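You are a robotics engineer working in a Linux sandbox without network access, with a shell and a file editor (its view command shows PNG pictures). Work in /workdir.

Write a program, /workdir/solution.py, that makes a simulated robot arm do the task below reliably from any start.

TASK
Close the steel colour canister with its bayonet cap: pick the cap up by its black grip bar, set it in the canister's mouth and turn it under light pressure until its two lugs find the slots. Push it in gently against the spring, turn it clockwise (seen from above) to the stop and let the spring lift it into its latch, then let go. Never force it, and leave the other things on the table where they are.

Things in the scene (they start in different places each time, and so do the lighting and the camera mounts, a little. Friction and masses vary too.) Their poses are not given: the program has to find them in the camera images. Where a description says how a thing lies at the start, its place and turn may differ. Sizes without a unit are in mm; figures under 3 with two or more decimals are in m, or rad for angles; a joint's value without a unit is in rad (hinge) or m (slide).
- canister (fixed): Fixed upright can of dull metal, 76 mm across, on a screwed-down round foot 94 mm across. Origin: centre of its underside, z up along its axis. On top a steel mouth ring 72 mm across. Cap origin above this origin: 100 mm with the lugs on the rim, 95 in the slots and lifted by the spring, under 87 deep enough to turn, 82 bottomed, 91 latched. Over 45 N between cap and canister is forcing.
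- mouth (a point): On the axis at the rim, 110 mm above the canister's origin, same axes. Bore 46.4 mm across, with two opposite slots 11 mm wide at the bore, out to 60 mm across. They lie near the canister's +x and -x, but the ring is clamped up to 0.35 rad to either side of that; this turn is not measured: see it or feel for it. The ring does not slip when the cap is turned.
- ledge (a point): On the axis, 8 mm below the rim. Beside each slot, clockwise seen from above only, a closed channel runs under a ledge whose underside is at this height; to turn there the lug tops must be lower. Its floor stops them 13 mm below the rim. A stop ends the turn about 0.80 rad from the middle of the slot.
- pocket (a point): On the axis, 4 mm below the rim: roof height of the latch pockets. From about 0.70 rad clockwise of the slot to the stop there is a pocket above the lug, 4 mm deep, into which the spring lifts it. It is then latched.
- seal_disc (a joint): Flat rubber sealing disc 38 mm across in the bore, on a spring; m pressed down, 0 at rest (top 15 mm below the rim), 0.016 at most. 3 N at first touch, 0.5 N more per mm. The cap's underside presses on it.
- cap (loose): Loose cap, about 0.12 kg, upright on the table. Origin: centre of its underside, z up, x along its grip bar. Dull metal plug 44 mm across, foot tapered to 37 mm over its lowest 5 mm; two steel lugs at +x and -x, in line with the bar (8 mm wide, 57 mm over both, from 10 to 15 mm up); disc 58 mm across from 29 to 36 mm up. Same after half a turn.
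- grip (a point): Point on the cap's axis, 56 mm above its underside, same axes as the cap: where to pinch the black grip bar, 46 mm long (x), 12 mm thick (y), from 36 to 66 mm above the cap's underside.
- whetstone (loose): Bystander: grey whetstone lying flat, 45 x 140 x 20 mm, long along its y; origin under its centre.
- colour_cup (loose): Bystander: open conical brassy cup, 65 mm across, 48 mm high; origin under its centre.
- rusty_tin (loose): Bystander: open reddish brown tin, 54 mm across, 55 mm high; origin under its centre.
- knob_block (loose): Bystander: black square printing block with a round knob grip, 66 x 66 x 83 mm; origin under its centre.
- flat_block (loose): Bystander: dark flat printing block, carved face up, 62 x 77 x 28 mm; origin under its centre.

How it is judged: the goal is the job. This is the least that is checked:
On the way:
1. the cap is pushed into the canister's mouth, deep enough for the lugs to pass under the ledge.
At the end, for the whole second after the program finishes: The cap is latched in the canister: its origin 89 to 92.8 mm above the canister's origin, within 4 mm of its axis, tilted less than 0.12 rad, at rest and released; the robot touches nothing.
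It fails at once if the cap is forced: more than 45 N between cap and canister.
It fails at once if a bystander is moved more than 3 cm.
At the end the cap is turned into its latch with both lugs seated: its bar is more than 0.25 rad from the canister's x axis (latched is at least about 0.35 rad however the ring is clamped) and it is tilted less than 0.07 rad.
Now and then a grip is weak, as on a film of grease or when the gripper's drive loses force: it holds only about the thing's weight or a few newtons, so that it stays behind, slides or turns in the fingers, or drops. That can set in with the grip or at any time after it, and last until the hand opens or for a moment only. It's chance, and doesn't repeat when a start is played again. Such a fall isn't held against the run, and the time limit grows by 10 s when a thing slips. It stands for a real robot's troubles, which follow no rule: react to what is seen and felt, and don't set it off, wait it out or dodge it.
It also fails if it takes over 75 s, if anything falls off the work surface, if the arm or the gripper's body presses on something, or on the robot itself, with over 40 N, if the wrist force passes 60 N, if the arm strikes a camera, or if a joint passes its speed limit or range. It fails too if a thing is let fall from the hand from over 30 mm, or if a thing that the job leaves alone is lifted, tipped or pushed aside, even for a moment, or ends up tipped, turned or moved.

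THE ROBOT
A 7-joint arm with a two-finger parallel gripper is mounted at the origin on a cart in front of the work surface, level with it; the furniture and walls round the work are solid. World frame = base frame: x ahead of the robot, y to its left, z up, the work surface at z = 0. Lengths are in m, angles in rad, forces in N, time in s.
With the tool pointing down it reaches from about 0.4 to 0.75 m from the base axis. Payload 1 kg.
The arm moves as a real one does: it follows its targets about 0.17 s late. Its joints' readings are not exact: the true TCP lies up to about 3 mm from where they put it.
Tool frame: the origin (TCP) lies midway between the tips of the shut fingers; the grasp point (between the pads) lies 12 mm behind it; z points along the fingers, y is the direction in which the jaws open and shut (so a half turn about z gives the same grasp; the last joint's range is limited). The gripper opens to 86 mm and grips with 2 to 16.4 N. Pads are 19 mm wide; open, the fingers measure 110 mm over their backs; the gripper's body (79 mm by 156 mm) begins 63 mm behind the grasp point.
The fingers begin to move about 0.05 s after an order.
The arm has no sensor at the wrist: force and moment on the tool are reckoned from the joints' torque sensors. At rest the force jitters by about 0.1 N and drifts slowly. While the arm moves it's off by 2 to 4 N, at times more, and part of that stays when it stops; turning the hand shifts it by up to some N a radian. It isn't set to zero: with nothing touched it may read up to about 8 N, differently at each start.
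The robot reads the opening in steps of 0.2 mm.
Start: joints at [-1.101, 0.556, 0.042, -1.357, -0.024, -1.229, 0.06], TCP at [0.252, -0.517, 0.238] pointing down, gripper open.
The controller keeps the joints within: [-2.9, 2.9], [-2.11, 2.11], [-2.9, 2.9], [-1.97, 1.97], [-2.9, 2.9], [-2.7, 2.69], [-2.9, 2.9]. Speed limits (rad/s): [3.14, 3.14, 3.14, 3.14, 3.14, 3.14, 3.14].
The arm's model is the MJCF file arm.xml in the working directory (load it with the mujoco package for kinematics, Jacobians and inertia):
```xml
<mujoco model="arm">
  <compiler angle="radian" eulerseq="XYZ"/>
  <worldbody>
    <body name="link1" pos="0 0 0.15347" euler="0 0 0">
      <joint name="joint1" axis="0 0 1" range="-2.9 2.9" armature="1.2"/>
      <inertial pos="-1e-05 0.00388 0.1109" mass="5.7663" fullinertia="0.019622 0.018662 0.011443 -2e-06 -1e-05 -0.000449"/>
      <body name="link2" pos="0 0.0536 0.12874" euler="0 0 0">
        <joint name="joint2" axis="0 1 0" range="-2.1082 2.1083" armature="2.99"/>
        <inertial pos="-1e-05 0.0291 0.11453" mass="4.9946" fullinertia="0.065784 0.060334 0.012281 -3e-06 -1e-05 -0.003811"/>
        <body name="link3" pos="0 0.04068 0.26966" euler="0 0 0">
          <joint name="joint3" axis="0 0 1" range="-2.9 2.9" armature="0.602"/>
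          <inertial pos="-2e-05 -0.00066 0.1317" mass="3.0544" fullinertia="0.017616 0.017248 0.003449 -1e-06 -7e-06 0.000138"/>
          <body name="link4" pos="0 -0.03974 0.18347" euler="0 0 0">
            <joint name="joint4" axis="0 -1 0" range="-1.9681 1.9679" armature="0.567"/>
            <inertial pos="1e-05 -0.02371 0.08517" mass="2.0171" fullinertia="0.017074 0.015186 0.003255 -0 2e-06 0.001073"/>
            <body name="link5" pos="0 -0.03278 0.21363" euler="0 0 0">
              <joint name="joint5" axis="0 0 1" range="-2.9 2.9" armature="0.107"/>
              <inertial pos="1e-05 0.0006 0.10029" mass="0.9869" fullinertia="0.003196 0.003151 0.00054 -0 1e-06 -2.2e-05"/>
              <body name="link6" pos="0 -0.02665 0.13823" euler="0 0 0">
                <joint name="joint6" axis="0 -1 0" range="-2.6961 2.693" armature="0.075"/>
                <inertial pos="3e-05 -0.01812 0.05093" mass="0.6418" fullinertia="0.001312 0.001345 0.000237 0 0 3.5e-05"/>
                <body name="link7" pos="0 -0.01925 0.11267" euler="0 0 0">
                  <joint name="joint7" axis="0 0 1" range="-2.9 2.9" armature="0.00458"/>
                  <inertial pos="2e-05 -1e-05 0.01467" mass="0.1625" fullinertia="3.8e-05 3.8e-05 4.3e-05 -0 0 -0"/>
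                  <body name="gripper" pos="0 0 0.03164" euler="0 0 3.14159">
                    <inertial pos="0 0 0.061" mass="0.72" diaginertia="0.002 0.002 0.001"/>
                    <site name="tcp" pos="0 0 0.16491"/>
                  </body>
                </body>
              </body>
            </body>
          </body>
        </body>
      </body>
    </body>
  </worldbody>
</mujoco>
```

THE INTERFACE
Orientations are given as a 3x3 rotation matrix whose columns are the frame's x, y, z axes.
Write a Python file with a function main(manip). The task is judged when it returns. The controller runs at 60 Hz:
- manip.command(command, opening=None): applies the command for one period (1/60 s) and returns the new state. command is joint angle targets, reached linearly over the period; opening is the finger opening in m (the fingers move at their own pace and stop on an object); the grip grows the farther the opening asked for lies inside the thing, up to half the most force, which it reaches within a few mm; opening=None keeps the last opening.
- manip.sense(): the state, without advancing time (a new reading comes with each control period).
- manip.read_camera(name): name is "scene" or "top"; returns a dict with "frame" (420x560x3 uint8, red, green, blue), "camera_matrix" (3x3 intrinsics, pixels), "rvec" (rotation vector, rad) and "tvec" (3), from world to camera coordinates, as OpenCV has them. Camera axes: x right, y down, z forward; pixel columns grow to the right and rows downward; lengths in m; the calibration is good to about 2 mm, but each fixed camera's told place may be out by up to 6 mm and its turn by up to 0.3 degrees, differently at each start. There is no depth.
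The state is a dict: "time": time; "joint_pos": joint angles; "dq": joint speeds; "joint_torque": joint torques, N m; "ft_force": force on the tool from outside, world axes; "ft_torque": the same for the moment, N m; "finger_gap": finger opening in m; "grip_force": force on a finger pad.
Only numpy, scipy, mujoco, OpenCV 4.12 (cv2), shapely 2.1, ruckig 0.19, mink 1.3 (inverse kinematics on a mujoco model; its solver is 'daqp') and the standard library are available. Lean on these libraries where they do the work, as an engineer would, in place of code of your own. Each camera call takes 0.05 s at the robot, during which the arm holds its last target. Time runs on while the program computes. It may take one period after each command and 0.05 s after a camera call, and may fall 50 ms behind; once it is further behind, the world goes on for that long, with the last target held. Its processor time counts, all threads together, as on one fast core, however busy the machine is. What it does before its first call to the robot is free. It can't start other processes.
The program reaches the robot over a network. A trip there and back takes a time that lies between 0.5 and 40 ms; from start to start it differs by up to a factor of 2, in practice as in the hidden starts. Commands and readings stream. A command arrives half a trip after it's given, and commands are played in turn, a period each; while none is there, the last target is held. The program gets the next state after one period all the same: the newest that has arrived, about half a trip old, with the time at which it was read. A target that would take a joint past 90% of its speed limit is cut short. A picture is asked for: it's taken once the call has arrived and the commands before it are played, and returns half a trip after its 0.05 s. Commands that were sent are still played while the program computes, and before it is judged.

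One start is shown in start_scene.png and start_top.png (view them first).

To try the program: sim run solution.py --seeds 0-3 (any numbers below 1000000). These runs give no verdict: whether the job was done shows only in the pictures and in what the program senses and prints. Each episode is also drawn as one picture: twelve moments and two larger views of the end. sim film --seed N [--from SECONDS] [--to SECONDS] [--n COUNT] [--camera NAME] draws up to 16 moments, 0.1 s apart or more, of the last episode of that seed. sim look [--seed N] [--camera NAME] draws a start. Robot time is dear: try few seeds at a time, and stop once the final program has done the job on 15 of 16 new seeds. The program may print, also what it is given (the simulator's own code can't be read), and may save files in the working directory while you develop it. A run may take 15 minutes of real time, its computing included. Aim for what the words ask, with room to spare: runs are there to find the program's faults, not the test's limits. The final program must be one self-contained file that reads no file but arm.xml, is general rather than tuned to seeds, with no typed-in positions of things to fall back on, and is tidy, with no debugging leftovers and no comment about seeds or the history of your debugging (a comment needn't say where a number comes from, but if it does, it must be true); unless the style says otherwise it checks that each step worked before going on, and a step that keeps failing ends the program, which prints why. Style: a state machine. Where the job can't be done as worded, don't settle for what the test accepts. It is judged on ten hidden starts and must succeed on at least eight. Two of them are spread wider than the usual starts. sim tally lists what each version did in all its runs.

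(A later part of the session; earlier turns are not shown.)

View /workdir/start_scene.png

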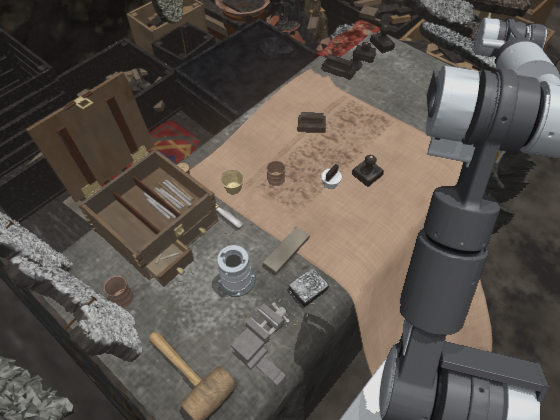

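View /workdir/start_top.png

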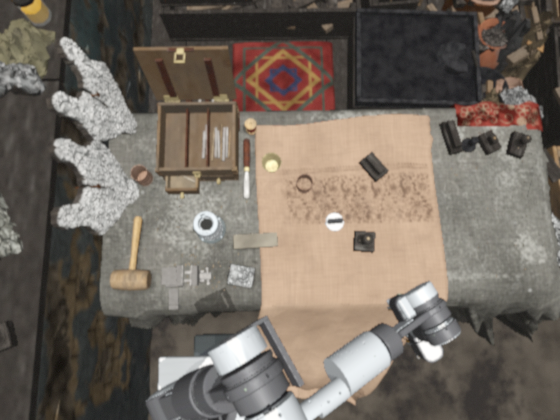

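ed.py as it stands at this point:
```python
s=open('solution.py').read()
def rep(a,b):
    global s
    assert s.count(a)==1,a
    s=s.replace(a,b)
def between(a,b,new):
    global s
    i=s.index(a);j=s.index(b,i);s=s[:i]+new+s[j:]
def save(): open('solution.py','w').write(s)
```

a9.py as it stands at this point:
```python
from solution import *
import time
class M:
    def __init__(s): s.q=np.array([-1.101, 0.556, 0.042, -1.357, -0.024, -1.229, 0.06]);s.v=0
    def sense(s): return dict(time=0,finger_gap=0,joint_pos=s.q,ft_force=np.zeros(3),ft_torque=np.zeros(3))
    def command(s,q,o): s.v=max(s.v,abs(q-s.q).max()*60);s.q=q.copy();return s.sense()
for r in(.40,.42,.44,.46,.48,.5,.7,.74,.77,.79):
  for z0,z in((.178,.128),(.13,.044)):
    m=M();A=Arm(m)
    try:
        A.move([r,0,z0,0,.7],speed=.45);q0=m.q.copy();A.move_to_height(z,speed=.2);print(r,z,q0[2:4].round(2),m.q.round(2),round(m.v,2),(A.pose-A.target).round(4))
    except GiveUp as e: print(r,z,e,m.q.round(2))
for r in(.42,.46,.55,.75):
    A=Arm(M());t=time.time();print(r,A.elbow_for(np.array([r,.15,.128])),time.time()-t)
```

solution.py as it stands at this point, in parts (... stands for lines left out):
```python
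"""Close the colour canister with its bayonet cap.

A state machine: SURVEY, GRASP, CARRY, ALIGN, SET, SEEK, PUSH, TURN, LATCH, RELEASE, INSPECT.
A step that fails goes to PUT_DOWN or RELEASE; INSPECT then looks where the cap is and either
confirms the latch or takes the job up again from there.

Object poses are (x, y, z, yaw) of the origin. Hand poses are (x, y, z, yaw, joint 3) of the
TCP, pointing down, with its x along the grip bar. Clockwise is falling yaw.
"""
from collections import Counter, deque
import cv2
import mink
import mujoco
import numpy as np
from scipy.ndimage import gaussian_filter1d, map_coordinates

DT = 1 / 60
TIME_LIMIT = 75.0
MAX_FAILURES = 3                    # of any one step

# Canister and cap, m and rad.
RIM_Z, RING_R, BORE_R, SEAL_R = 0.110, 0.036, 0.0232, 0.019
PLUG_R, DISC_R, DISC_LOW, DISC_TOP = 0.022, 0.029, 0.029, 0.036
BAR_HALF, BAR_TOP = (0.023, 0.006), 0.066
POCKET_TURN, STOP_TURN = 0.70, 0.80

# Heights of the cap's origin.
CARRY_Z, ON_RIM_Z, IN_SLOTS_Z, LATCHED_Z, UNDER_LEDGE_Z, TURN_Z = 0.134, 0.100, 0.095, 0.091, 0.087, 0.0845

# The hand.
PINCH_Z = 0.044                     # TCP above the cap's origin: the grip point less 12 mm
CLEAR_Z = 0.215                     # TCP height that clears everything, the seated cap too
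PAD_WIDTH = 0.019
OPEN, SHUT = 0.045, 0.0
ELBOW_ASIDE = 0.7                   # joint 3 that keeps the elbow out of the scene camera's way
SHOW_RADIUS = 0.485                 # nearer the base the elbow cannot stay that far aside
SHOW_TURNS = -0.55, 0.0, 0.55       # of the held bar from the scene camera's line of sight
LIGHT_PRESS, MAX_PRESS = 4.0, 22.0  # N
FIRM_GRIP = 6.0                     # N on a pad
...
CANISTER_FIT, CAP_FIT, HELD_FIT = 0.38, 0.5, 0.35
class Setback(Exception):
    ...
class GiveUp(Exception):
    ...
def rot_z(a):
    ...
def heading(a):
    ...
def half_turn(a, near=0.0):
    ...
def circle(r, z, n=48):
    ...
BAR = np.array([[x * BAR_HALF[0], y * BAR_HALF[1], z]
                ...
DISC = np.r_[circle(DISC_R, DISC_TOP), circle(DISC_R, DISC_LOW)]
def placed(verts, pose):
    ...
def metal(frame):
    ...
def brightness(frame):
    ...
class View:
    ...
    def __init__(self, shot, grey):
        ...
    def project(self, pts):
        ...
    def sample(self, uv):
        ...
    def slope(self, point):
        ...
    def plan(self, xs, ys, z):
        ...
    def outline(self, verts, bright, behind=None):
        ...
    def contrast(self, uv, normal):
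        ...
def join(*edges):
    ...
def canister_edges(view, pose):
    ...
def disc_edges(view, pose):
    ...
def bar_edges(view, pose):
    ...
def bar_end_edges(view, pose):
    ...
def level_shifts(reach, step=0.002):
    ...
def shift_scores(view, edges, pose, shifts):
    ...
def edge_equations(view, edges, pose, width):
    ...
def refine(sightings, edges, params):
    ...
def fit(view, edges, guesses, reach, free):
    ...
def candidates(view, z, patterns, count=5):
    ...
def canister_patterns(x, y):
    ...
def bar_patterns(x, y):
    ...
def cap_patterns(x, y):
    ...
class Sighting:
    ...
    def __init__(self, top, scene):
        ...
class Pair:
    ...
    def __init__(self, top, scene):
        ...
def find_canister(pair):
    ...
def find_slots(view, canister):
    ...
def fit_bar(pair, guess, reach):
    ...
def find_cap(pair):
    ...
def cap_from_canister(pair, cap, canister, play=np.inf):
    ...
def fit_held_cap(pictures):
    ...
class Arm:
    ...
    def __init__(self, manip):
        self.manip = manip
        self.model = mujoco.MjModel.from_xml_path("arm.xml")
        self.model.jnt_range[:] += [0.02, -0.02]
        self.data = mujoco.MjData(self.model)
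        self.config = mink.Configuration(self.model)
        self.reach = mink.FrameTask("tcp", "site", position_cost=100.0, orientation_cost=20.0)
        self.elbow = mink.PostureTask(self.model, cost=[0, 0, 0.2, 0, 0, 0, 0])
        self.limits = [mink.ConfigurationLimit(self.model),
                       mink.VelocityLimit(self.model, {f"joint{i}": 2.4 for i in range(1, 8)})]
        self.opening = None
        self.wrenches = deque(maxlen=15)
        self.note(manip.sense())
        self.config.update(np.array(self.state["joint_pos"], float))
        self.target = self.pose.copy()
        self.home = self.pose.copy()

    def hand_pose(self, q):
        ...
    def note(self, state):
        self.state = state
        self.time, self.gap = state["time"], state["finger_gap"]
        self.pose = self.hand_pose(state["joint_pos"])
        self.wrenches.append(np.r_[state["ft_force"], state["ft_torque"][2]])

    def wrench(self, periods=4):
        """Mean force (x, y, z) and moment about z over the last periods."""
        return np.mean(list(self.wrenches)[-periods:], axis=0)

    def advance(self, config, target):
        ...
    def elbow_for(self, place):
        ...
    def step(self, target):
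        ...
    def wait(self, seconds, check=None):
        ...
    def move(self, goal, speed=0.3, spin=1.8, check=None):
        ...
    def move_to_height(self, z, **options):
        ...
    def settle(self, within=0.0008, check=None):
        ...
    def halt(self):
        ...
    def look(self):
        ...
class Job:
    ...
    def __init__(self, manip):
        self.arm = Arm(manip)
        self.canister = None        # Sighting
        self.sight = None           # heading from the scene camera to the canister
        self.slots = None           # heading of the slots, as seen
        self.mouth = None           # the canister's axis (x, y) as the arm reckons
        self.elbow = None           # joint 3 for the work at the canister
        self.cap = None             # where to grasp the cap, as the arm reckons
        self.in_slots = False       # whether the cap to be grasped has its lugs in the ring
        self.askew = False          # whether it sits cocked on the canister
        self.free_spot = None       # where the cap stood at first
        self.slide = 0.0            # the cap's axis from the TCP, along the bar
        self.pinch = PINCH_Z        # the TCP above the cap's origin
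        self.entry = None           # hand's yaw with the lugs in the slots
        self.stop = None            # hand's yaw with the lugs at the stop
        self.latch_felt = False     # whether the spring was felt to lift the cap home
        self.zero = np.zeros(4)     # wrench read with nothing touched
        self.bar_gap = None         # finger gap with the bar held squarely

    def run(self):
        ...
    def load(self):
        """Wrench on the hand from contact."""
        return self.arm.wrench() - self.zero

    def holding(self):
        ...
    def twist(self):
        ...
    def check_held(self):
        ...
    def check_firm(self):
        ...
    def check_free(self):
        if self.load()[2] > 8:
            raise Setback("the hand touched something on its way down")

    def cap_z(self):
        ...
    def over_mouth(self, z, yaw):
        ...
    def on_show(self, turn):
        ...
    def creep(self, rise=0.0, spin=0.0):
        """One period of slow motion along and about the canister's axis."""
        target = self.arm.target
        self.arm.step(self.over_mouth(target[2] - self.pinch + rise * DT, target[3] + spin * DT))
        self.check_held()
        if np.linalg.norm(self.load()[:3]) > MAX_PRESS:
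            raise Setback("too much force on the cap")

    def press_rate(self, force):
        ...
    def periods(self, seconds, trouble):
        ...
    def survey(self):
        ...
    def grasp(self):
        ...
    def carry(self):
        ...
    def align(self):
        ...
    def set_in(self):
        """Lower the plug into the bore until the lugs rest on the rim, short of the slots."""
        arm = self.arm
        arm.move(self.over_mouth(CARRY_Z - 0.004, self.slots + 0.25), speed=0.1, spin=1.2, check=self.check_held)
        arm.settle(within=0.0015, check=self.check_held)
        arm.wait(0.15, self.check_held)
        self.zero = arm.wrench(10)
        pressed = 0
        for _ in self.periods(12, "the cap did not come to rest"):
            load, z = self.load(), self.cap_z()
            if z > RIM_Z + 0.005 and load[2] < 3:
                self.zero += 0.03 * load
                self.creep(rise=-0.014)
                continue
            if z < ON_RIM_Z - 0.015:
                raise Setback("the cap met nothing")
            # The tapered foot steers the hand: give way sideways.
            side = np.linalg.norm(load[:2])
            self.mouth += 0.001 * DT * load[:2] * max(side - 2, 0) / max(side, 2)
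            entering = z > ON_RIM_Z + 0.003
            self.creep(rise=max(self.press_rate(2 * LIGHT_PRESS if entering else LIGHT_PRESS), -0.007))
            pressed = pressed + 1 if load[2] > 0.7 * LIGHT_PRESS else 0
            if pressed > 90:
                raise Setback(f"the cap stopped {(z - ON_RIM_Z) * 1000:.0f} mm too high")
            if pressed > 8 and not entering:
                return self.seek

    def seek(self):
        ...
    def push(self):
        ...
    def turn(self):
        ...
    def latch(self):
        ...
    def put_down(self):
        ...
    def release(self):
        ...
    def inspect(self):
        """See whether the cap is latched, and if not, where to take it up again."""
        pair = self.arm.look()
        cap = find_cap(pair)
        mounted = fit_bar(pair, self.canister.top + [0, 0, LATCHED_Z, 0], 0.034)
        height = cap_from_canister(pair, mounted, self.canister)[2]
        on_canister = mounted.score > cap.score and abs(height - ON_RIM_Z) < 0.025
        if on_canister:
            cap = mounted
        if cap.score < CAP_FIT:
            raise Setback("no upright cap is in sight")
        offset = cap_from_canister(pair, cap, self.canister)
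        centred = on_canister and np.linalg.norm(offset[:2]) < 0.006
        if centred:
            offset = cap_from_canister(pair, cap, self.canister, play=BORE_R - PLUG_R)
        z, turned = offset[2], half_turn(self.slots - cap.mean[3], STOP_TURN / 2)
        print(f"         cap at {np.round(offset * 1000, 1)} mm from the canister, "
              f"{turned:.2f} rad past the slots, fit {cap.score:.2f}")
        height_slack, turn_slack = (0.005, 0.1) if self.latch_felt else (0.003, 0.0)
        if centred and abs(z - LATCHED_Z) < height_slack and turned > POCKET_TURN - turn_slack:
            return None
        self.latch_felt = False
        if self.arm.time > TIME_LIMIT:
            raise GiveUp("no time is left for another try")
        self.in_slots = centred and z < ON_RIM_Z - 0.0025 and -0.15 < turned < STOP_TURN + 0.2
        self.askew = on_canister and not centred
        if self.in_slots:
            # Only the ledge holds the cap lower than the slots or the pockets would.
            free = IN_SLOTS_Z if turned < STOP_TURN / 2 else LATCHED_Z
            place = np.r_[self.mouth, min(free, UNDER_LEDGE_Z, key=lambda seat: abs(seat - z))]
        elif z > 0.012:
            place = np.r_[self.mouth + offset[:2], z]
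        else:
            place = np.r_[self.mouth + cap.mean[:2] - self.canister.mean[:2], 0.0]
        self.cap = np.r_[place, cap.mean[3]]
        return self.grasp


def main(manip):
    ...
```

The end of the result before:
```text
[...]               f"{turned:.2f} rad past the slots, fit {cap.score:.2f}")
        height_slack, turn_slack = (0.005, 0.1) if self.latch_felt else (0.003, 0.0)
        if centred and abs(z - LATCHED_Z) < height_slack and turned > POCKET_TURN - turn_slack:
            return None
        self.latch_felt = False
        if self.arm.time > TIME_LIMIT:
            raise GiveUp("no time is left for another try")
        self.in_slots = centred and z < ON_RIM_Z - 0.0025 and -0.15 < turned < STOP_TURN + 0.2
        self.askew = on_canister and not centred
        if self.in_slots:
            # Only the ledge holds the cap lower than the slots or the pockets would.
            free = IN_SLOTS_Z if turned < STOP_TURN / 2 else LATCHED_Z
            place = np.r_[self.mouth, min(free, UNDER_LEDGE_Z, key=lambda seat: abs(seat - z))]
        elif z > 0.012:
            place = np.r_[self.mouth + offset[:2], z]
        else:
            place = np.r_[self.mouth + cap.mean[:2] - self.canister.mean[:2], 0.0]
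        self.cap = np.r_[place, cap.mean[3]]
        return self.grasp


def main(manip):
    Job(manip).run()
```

```bash
cd /workdir; python - <<'E'
from ed import *
import ed
rep("MAX_FAILURES = 3 ","MAX_FAILURES = 4 ")
rep('np.r_[state["ft_force"], state["ft_torque"][2]]','np.array(state["ft_force"], float)')
rep('"""Mean force (x, y, z) and moment about z over the last periods."""','"""Mean force on the tool over the last periods."""')
rep('"""Wrench on the hand from contact."""','"""Force on the hand from contact."""')
rep("np.zeros(4)     # wrench read","np.zeros(3)     # force read")
rep("self.load()[:3]","self.load()")
ed.s=ed.s.replace("wrenches","forces").replace("wrench","force")
rep('''        arm.move(self.over_mouth(CARRY_Z - 0.004, self.slots + 0.25), speed=0.1, spin=1.2, check=self.check_held)
''','''        above = self.over_mouth(CARRY_Z - 0.004, self.slots + 0.25)
        arm.move(above, speed=0.1, spin=1.2, check=self.check_held)
''')
rep('''        height_slack, turn_slack =''','''        # The picture only has to agree with a latch that was felt; alone it must be closer.
        height_slack, turn_slack =''')
rep('''A state machine: SURVEY, GRASP, CARRY, ALIGN, SET, SEEK, PUSH, TURN, LATCH, RELEASE, INSPECT.''','''A state machine: SURVEY, GRASP, CARRY, ALIGN, SET_IN, SEEK, PUSH, TURN, LATCH, RELEASE, INSPECT.''')
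rep("CARRY_Z, ON_RIM_Z, IN_SLOTS_Z, LATCHED_Z, UNDER_LEDGE_Z, TURN_Z = 0.134, 0.100, 0.095, 0.091, 0.087, 0.0845","ON_RIM_Z, IN_SLOTS_Z, LATCHED_Z, UNDER_LEDGE_Z = 0.100, 0.095, 0.091, 0.087\nTURN_Z = 0.0845                     # midway between the ledge and the channel's floor\nCARRY_Z = 0.134")
rep("""        self.target = self.pose.copy()
        self.home = self.pose.copy()
""","""        self.target = self.pose.copy()
        self.home = self.pose.copy()            # out of both cameras' way
""")
save()
E
python a9.py | tail -1
for s in 100 101 102 104 106 107; do p=$(sim look --seed $s --camera top | awk '{print $2}'); python -c "
import cv2,pickle,numpy as np
a=cv2.imread('$p')[...,::-1];b=pickle.load(open('data/c_7caf0c.pkl','rb'))['top'][0]['frame'];print($s,np.abs(cv2.resize(a,(560,420)).astype(float)-b).mean())"; done; sed -n '1,75p' solution.py
```

```text
0.75 0.7 0.010656595230102539
100 16.91371740362812
101 0.8038166099773243
102 25.134929138321997
104 21.70548611111111
106 22.662134353741497
107 26.03905753968254
"""Close the colour canister with its bayonet cap.

A state machine: SURVEY, GRASP, CARRY, ALIGN, SET_IN, SEEK, PUSH, TURN, LATCH, RELEASE, INSPECT.
A step that fails goes to PUT_DOWN or RELEASE; INSPECT then looks where the cap is and either
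confirms the latch or takes the job up again from there.

Object poses are (x, y, z, yaw) of the origin. Hand poses are (x, y, z, yaw, joint 3) of the
TCP, pointing down, with its x along the grip bar. Clockwise is falling yaw.
"""
from collections import Counter, deque

import cv2
import mink
import mujoco
import numpy as np
from scipy.ndimage import gaussian_filter1d, map_coordinates

DT = 1 / 60
TIME_LIMIT = 75.0
MAX_FAILURES = 4                    # of any one step

# Canister and cap, m and rad.
RIM_Z, RING_R, BORE_R, SEAL_R = 0.110, 0.036, 0.0232, 0.019
PLUG_R, DISC_R, DISC_LOW, DISC_TOP = 0.022, 0.029, 0.029, 0.036
BAR_HALF, BAR_TOP = (0.023, 0.006), 0.066
POCKET_TURN, STOP_TURN = 0.70, 0.80

# Heights of the cap's origin.
ON_RIM_Z, IN_SLOTS_Z, LATCHED_Z, UNDER_LEDGE_Z = 0.100, 0.095, 0.091, 0.087
TURN_Z = 0.0845                     # midway between the ledge and the channel's floor
CARRY_Z = 0.134

# The hand.
PINCH_Z = 0.044                     # TCP above the cap's origin: the grip point less 12 mm
CLEAR_Z = 0.215                     # TCP height that clears everything, the seated cap too
PAD_WIDTH = 0.019
OPEN, SHUT = 0.045, 0.0
ELBOW_ASIDE = 0.7                   # joint 3 that keeps the elbow out of the scene camera's way
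SHOW_RADIUS = 0.485                 # nearer the base the elbow cannot stay that far aside
SHOW_TURNS = -0.55, 0.0, 0.55       # of the held bar from the scene camera's line of sight
LIGHT_PRESS, MAX_PRESS = 4.0, 22.0  # N
FIRM_GRIP = 6.0                     # N on a pad

# The least mean edge contrast at which a fitted model is believed.
CANISTER_FIT, CAP_FIT, HELD_FIT = 0.38, 0.5, 0.35


class Setback(Exception):
    """A step did not work; the job can be taken up again."""


class GiveUp(Exception):
    """The job cannot go on."""


def rot_z(a):
    c, s = np.cos(a), np.sin(a)
    return np.array([[c, -s, 0], [s, c, 0], [0, 0, 1.0]])


def heading(a):
    return np.array([np.cos(a), np.sin(a)])


def half_turn(a, near=0.0):
    """The angle equal to a, but for half turns, that lies closest to near."""
    return near + (a - near + np.pi / 2) % np.pi - np.pi / 2


# ---------------------------------------------------------------- vision

def circle(r, z, n=48):
    a = np.arange(n) * 2 * np.pi / n
    return np.c_[r * np.cos(a), r * np.sin(a), np.full(n, z)]
```

```bash
cd /workdir; sim run solution.py --seeds 101; sim run solution.py --seeds 5000-5007
```

```text
seed 101: ran (28.4 s, 0.39 s of it while the program computed)
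  peaks (forces smoothed over 0.04 s; joint_speed as a share of its limit): {'wrist_N': 7.12, 'joint_speed': 0.63}
  printed:
      0.0 s  SURVEY
      0.0 s  GRASP
      4.1 s  CARRY
      6.7 s  ALIGN
             camera off by [1.5 3.1] mm, cap 0.5 mm along its bar, fit 0.96
      9.4 s  SET_IN
     14.6 s  SEEK
             rim at 98.9 mm, slots felt at -0.05 rad, seen at -0.07
     16.6 s  PUSH
             the spring pushes back with 9.3 N
     18.7 s  TURN
             stopped after 0.87 rad
     21.7 s  LATCH
             rose to 91.6 mm
     24.4 s  RELEASE
     26.8 s  INSPECT
             cap at [ 0.1  0.6 90. ] mm from the canister, 0.79 rad past the slots, fit 0.78
    Done: the cap is latched.
seed 101 drawn, picture: /workdir/pics/film_72_101.png
1 run
seed 5000: ran (29.8 s, 0.49 s of it while the program computed)
  peaks (forces smoothed over 0.04 s; joint_speed as a share of its limit): {'wrist_N': 13.29, 'joint_speed': 0.52}
  printed:
      0.0 s  SURVEY
      0.0 s  GRASP
      3.9 s  CARRY
      8.2 s  ALIGN
             camera off by [-1.5 -7. ] mm, cap -5.0 mm along its bar, fit 0.95
     10.4 s  SET_IN
     15.4 s  SEEK
             rim at 99.3 mm, slots felt at -0.58 rad, seen at -0.63
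     17.3 s  PUSH
             the spring pushes back with 9.4 N
     19.4 s  TURN
             stopped after 0.84 rad
     22.3 s  LATCH
             rose to 91.4 mm
     25.1 s  RELEASE
     28.2 s  INSPECT
             cap at [-0.3  0.8 92.6] mm from the canister, 0.79 rad past the slots, fit 0.77
    Done: the cap is latched.
seed 5001: ran (29.86 s, 0.53 s of it while the program computed)
  peaks (forces smoothed over 0.04 s; joint_speed as a share of its limit): {'wrist_N': 8.26, 'joint_speed': 0.69}
  printed:
      0.0 s  SURVEY
      0.0 s  GRASP
      4.7 s  CARRY
      8.0 s  ALIGN
             camera off by [ 0.4 -8.7] mm, cap 7.1 mm along its bar, fit 0.81
     10.4 s  SET_IN
     15.5 s  SEEK
             rim at 99.4 mm, slots felt at 0.28 rad, seen at 0.24
     17.4 s  PUSH
             the spring pushes back with 7.1 N
     19.5 s  TURN
             stopped after 0.87 rad
     22.5 s  LATCH
             rose to 91.1 mm
     25.3 s  RELEASE
     28.2 s  INSPECT
             cap at [-0.3  0.3 90.4] mm from the canister, 0.80 rad past the slots, fit 0.87
    Done: the cap is latched.
seed 5002: ran (29.99 s, 0.47 s of it while the program computed)
  peaks (forces smoothed over 0.04 s; joint_speed as a share of its limit): {'wrist_N': 8.86, 'joint_speed': 0.47}
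  printed:
      0.0 s  SURVEY
      0.0 s  GRASP
      4.2 s  CARRY
      8.4 s  ALIGN
             camera off by [ 4.1 -3.7] mm, cap -1.5 mm along its bar, fit 0.89
     10.7 s  SET_IN
     15.3 s  SEEK
             rim at 99.0 mm, slots felt at -0.36 rad, seen at -0.42
     17.2 s  PUSH
             the spring pushes back with 7.5 N
     19.4 s  TURN
             stopped after 0.90 rad
     22.5 s  LATCH
             rose to 91.8 mm
     25.3 s  RELEASE
     28.4 s  INSPECT
             cap at [-0.6  1.1 91.4] mm from the canister, 0.84 rad past the slots, fit 0.71
    Done: the cap is latched.
seed 5003: ran (28.65 s, 0.47 s of it while the program computed)
  peaks (forces smoothed over 0.04 s; joint_speed as a share of its limit): {'wrist_N': 7.4, 'joint_speed': 0.47}
  printed:
      0.0 s  SURVEY
      0.0 s  GRASP
      4.0 s  CARRY
      6.7 s  ALIGN
             camera off by [-2.1 -4.4] mm, cap 1.2 mm along its bar, fit 0.96
      9.1 s  SET_IN
     14.4 s  SEEK
             rim at 99.1 mm, slots felt at -0.02 rad, seen at -0.03
     16.5 s  PUSH
             the spring pushes back with 7.9 N
     18.7 s  TURN
             stopped after 0.86 rad
     21.6 s  LATCH
             rose to 91.7 mm
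     24.4 s  RELEASE
     27.1 s  INSPECT
             cap at [-0.1  0.5 89.8] mm from the canister, 0.80 rad past the slots, fit 0.84
    Done: the cap is latched.
seed 5004: ran (29.49 s, 0.46 s of it while the program computed)
  peaks (forces smoothed over 0.04 s; joint_speed as a share of its limit): {'wrist_N': 7.72, 'joint_speed': 0.47}
  printed:
      0.0 s  SURVEY
      0.0 s  GRASP
      4.1 s  CARRY
      8.0 s  ALIGN
             camera off by [ 8.8 -0.1] mm, cap 0.7 mm along its bar, fit 0.89
     10.3 s  SET_IN
     14.7 s  SEEK
             rim at 98.4 mm, slots felt at -0.18 rad, seen at -0.21
     16.8 s  PUSH
             the spring pushes back with 8.5 N
     19.0 s  TURN
             stopped after 0.86 rad
     21.9 s  LATCH
             rose to 92.2 mm
     24.8 s  RELEASE
     27.9 s  INSPECT
             cap at [-0.4  0.1 91.2] mm from the canister, 0.81 rad past the slots, fit 0.75
    Done: the cap is latched.
seed 5005: ran (45.27 s, 0.74 s of it while the program computed)
  peaks (forces smoothed over 0.04 s; joint_speed as a share of its limit): {'wrist_N': 7.49, 'joint_speed': 0.47}
  printed:
      0.0 s  SURVEY
      0.0 s  GRASP
      4.0 s  CARRY
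             CARRY failed: the grip is weak
      4.2 s  PUT_DOWN
      5.3 s  RELEASE
      8.1 s  INSPECT
             cap at [ -56.6 -238.7    0.4] mm from the canister, 1.21 rad past the slots, fit 0.87
      8.1 s  GRASP
     11.9 s  CARRY
             CARRY failed: the grip is weak
     12.1 s  PUT_DOWN
     13.3 s  RELEASE
     15.9 s  INSPECT
             cap at [ -63.5 -244.7    1.8] mm from the canister, 1.20 rad past the slots, fit 0.87
     15.9 s  GRASP
     19.7 s  CARRY
     22.7 s  ALIGN
             camera off by [ -4.1 -11. ] mm, cap -3.1 mm along its bar, fit 0.98
     24.9 s  SET_IN
     30.6 s  SEEK
             rim at 100.0 mm, slots felt at 0.36 rad, seen at 0.35
     32.7 s  PUSH
             the spring pushes back with 8.4 N
     35.0 s  TURN
             stopped after 0.86 rad
     37.9 s  LATCH
             rose to 90.6 mm
     40.9 s  RELEASE
     43.7 s  INSPECT
             cap at [ 0.3  0.5 89.3] mm from the canister, 0.82 rad past the slots, fit 0.84
    Done: the cap is latched.
seed 5006: ran (28.42 s, 0.47 s of it while the program computed)
  peaks (forces smoothed over 0.04 s; joint_speed as a share of its limit): {'wrist_N': 8.55, 'joint_speed': 0.47}
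  printed:
      0.0 s  SURVEY
      0.0 s  GRASP
      3.5 s  CARRY
      7.0 s  ALIGN
             camera off by [-5.7 -0.4] mm, cap 7.6 mm along its bar, fit 0.90
      9.3 s  SET_IN
     14.3 s  SEEK
             rim at 99.4 mm, slots felt at -0.04 rad, seen at -0.07
     16.2 s  PUSH
             the spring pushes back with 9.8 N
     18.4 s  TURN
             stopped after 0.84 rad
     21.2 s  LATCH
             rose to 91.3 mm
     24.1 s  RELEASE
     26.8 s  INSPECT
             cap at [-0.6 -0.4 91.1] mm from the canister, 0.77 rad past the slots, fit 0.84
    Done: the cap is latched.
seed 5007: ran (29.42 s, 0.46 s of it while the program computed)
  peaks (forces smoothed over 0.04 s; joint_speed as a share of its limit): {'wrist_N': 7.89, 'joint_speed': 0.47}
  printed:
      0.0 s  SURVEY
      0.0 s  GRASP
      3.5 s  CARRY
      7.7 s  ALIGN
             camera off by [-7.4 -3.3] mm, cap 4.4 mm along its bar, fit 0.81
      9.9 s  SET_IN
     14.8 s  SEEK
             rim at 99.3 mm, slots felt at -0.10 rad, seen at -0.14
     16.8 s  PUSH
             the spring pushes back with 8.6 N
     19.0 s  TURN
             stopped after 0.87 rad
     22.0 s  LATCH
             rose to 91.5 mm
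     25.0 s  RELEASE
     27.9 s  INSPECT
             cap at [ 0.   0.5 90.3] mm from the canister, 0.77 rad past the slots, fit 0.84
    Done: the cap is latched.
seed 5000 drawn, picture: /workdir/pics/film_80_5000.png
seed 5001 drawn, picture: /workdir/pics/film_80_5001.png
seed 5002 drawn, picture: /workdir/pics/film_80_5002.png
seed 5003 drawn, picture: /workdir/pics/film_80_5003.png
seed 5004 drawn, picture: /workdir/pics/film_80_5004.png
seed 5005 drawn, picture: /workdir/pics/film_80_5005.png
seed 5006 drawn, picture: /workdir/pics/film_80_5006.png
seed 5007 drawn, picture: /workdir/pics/film_80_5007.png
8 run
```

```bash
cd /workdir; md5sum solution.py; sim tally | tail -8; sim run solution.py --seeds 5008-5015 | grep -v -E '^ +[0-9.]+ s  |printed'
```

View /workdir/pics/film_80_5005.png

```text
e88fae240c8688e27a288e9b7ee7bdb2  solution.py
version 12, inj_15.py: 1 runs, on seeds 15; peak wrist force 10 N, highest fall 18 mm, largest shift of a thing to be left alone 0 mm
version 13, cap.py: 40 runs, on seeds 100-139; peak wrist force 0 N, highest fall 0 mm, largest shift of a thing to be left alone 0 mm
version 14, inj_14.py: 1 runs, on seeds 14; peak wrist force 7 N, highest fall 0 mm, largest shift of a thing to be left alone 0 mm
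version 15, inj_103.py: 1 runs, on seeds 103; peak wrist force 10 N, highest fall 0 mm, largest shift of a thing to be left alone 0 mm
version 16, inj_109.py: 1 runs, on seeds 109; peak wrist force 7 N, highest fall 0 mm, largest shift of a thing to be left alone 0 mm
version 17, inj_110.py: 1 runs, on seeds 110; peak wrist force 8 N, highest fall 0 mm, largest shift of a thing to be left alone 0 mm
version 18, inj_111.py: 2 runs, on seeds 105,111; peak wrist force 9 N, highest fall 0 mm, largest shift of a thing to be left alone 0 mm
version 19, solution.py as it stands: 9 runs, on seeds 101,5000-5007; peak wrist force 13 N, highest fall 0 mm, largest shift of a thing to be left alone 0 mm
seed 5008: ran (30.32 s, 0.52 s of it while the program computed)
  peaks (forces smoothed over 0.04 s; joint_speed as a share of its limit): {'wrist_N': 8.12, 'joint_speed': 0.55}
             camera off by [-0.   3.3] mm, cap 2.6 mm along its bar, fit 0.84
             rim at 98.4 mm, slots felt at -0.01 rad, seen at -0.03
             the spring pushes back with 8.2 N
             stopped after 0.87 rad
             rose to 92.2 mm
             cap at [-0.6  0.3 90.5] mm from the canister, 0.79 rad past the slots, fit 0.85
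    Done: the cap is latched.
seed 5009: ran (28.43 s, 0.53 s of it while the program computed)
  peaks (forces smoothed over 0.04 s; joint_speed as a share of its limit): {'wrist_N': 7.76, 'joint_speed': 0.47}
             camera off by [ 0.4 -1.3] mm, cap -1.5 mm along its bar, fit 0.91
             rim at 99.4 mm, slots felt at -0.20 rad, seen at -0.24
             the spring pushes back with 8.8 N
             stopped after 0.90 rad
             rose to 91.3 mm
             cap at [ 0.1  0.2 90. ] mm from the canister, 0.82 rad past the slots, fit 0.80
    Done: the cap is latched.
seed 5010: ran (28.9 s, 0.55 s of it while the program computed)
  peaks (forces smoothed over 0.04 s; joint_speed as a share of its limit): {'wrist_N': 7.58, 'joint_speed': 0.64}
             camera off by [-3.8 -0.4] mm, cap -1.4 mm along its bar, fit 0.97
             rim at 99.0 mm, slots felt at 0.11 rad, seen at 0.10
             the spring pushes back with 8.7 N
             stopped after 0.89 rad
             rose to 91.7 mm
             cap at [-0.3  0.  89.7] mm from the canister, 0.84 rad past the slots, fit 0.81
    Done: the cap is latched.
seed 5011: ran (29.73 s, 0.5 s of it while the program computed)
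  peaks (forces smoothed over 0.04 s; joint_speed as a share of its limit): {'wrist_N': 8.18, 'joint_speed': 0.47}
             camera off by [-8.7 -2.3] mm, cap 7.2 mm along its bar, fit 0.77
             rim at 99.3 mm, slots felt at 0.12 rad, seen at 0.10
             the spring pushes back with 8.7 N
             stopped after 0.86 rad
             rose to 91.5 mm
             cap at [-0.7 -0.1 92. ] mm from the canister, 0.82 rad past the slots, fit 0.82
    Done: the cap is latched.
seed 5012: ran (29.19 s, 0.47 s of it while the program computed)
  peaks (forces smoothed over 0.04 s; joint_speed as a share of its limit): {'wrist_N': 7.71, 'joint_speed': 0.75}
             camera off by [5.3 0.5] mm, cap 1.9 mm along its bar, fit 0.85
             rim at 98.3 mm, slots felt at -0.07 rad, seen at -0.10
             the spring pushes back with 7.9 N
             stopped after 0.86 rad
             rose to 92.1 mm
             cap at [-0.4  0.4 91.1] mm from the canister, 0.76 rad past the slots, fit 0.82
    Done: the cap is latched.
seed 5013: ran (28.4 s, 0.42 s of it while the program computed)
  peaks (forces smoothed over 0.04 s; joint_speed as a share of its limit): {'wrist_N': 7.81, 'joint_speed': 0.61}
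             camera off by [-4.9  1.5] mm, cap 2.0 mm along its bar, fit 0.95
             rim at 100.1 mm, slots felt at -0.28 rad, seen at -0.31
             the spring pushes back with 8.1 N
             stopped after 0.84 rad
             rose to 91.4 mm
             cap at [-0.8  0.  91.3] mm from the canister, 0.72 rad past the slots, fit 0.81
    Done: the cap is latched.
seed 5014: ran (30.36 s, 0.46 s of it while the program computed)
  peaks (forces smoothed over 0.04 s; joint_speed as a share of its limit): {'wrist_N': 8.18, 'joint_speed': 0.57}
             camera off by [ 1.3 -0.4] mm, cap -3.8 mm along its bar, fit 0.91
             rim at 99.4 mm, slots felt at 0.23 rad, seen at 0.17
             the spring pushes back with 7.4 N
             stopped after 0.90 rad
             rose to 91.3 mm
             cap at [-0.1 -0.5 89.3] mm from the canister, 0.80 rad past the slots, fit 0.82
    Done: the cap is latched.
seed 5015: ran (31.55 s, 0.46 s of it while the program computed)
  peaks (forces smoothed over 0.04 s; joint_speed as a share of its limit): {'wrist_N': 7.87, 'joint_speed': 0.62}
             camera off by [ 1.4 -3.7] mm, cap 5.0 mm along its bar, fit 0.83
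             rim at 99.4 mm, slots felt at 0.29 rad, seen at 0.28
             the spring pushes back with 9.2 N
             stopped after 0.86 rad
             rose to 91.5 mm
             cap at [-0.1 -0.3 90.1] mm from the canister, 0.83 rad past the slots, fit 0.87
    Done: the cap is latched.
seed 5008 drawn, picture: /workdir/pics/film_88_5008.png
seed 5009 drawn, picture: /workdir/pics/film_88_5009.png
seed 5010 drawn, picture: /workdir/pics/film_88_5010.png
seed 5011 drawn, picture: /workdir/pics/film_88_5011.png
seed 5012 drawn, picture: /workdir/pics/film_88_5012.png
seed 5013 drawn, picture: /workdir/pics/film_88_5013.png
seed 5014 drawn, picture: /workdir/pics/film_88_5014.png
seed 5015 drawn, picture: /workdir/pics/film_88_5015.png
8 run
```

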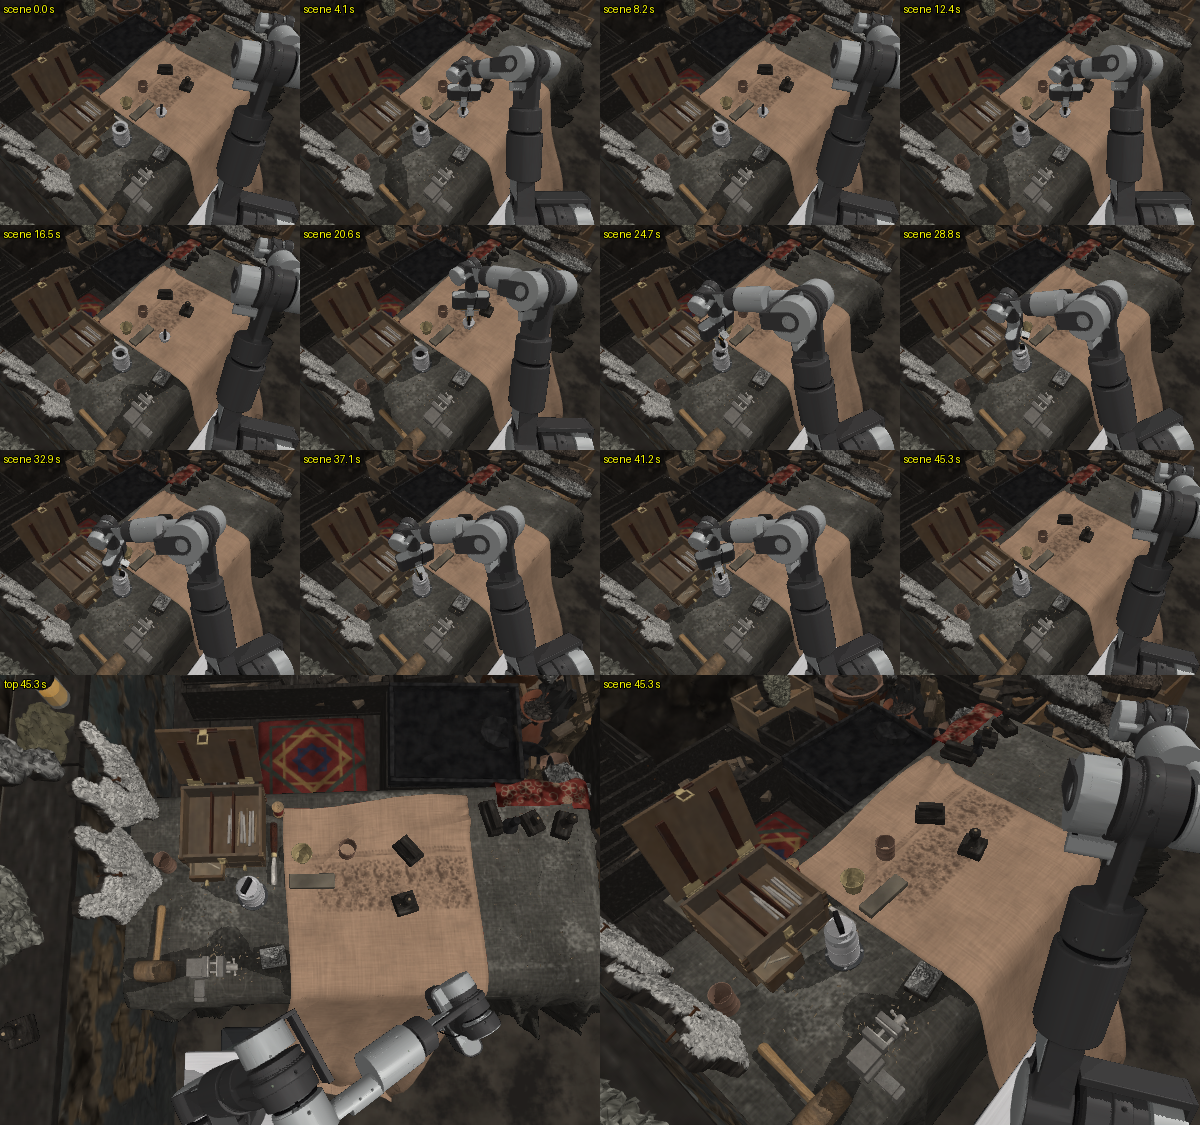

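```bash
cd /workdir; sim tally; grep -n -i -E 'seed|debug|pickle|open\(|/workdir' solution.py; grep -E '^(import|from) ' solution.py; mkdir -p dev; for f in *.py; do [ $f = solution.py ] || mv $f dev/; done; mv data dev/; rm -rf __pycache__; md5sum solution.py; ls
```

```text
versions 1-7: 20 runs
version 8, inj_12.py: 1 runs, on seeds 12; peak wrist force 8 N, highest fall 0 mm, largest shift of a thing to be left alone 0 mm
version 9, inj_11.py: 1 runs, on seeds 11; peak wrist force 9 N, highest fall 14 mm, largest shift of a thing to be left alone 0 mm
version 10, inj_13.py: 1 runs, on seeds 13; peak wrist force 11 N, highest fall 16 mm, largest shift of a thing to be left alone 0 mm
version 11, inj_14.py: 1 runs, on seeds 14; peak wrist force 0 N, highest fall 0 mm, largest shift of a thing to be left alone 0 mm
version 12, inj_15.py: 1 runs, on seeds 15; peak wrist force 10 N, highest fall 18 mm, largest shift of a thing to be left alone 0 mm
version 13, cap.py: 40 runs, on seeds 100-139; peak wrist force 0 N, highest fall 0 mm, largest shift of a thing to be left alone 0 mm
version 14, inj_14.py: 1 runs, on seeds 14; peak wrist force 7 N, highest fall 0 mm, largest shift of a thing to be left alone 0 mm
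version 15, inj_103.py: 1 runs, on seeds 103; peak wrist force 10 N, highest fall 0 mm, largest shift of a thing to be left alone 0 mm
version 16, inj_109.py: 1 runs, on seeds 109; peak wrist force 7 N, highest fall 0 mm, largest shift of a thing to be left alone 0 mm
version 17, inj_110.py: 1 runs, on seeds 110; peak wrist force 8 N, highest fall 0 mm, largest shift of a thing to be left alone 0 mm
version 18, inj_111.py: 2 runs, on seeds 105,111; peak wrist force 9 N, highest fall 0 mm, largest shift of a thing to be left alone 0 mm
version 19, solution.py as it stands: 17 runs, on seeds 101,5000-5015; peak wrist force 13 N, highest fall 0 mm, largest shift of a thing to be left alone 0 mm
from collections import Counter, deque
import cv2
import mink
import mujoco
import numpy as np
from scipy.ndimage import gaussian_filter1d, map_coordinates
e88fae240c8688e27a288e9b7ee7bdb2  solution.py
arm.xml
dev
pics
solution.py
start_scene.png
start_top.png
```

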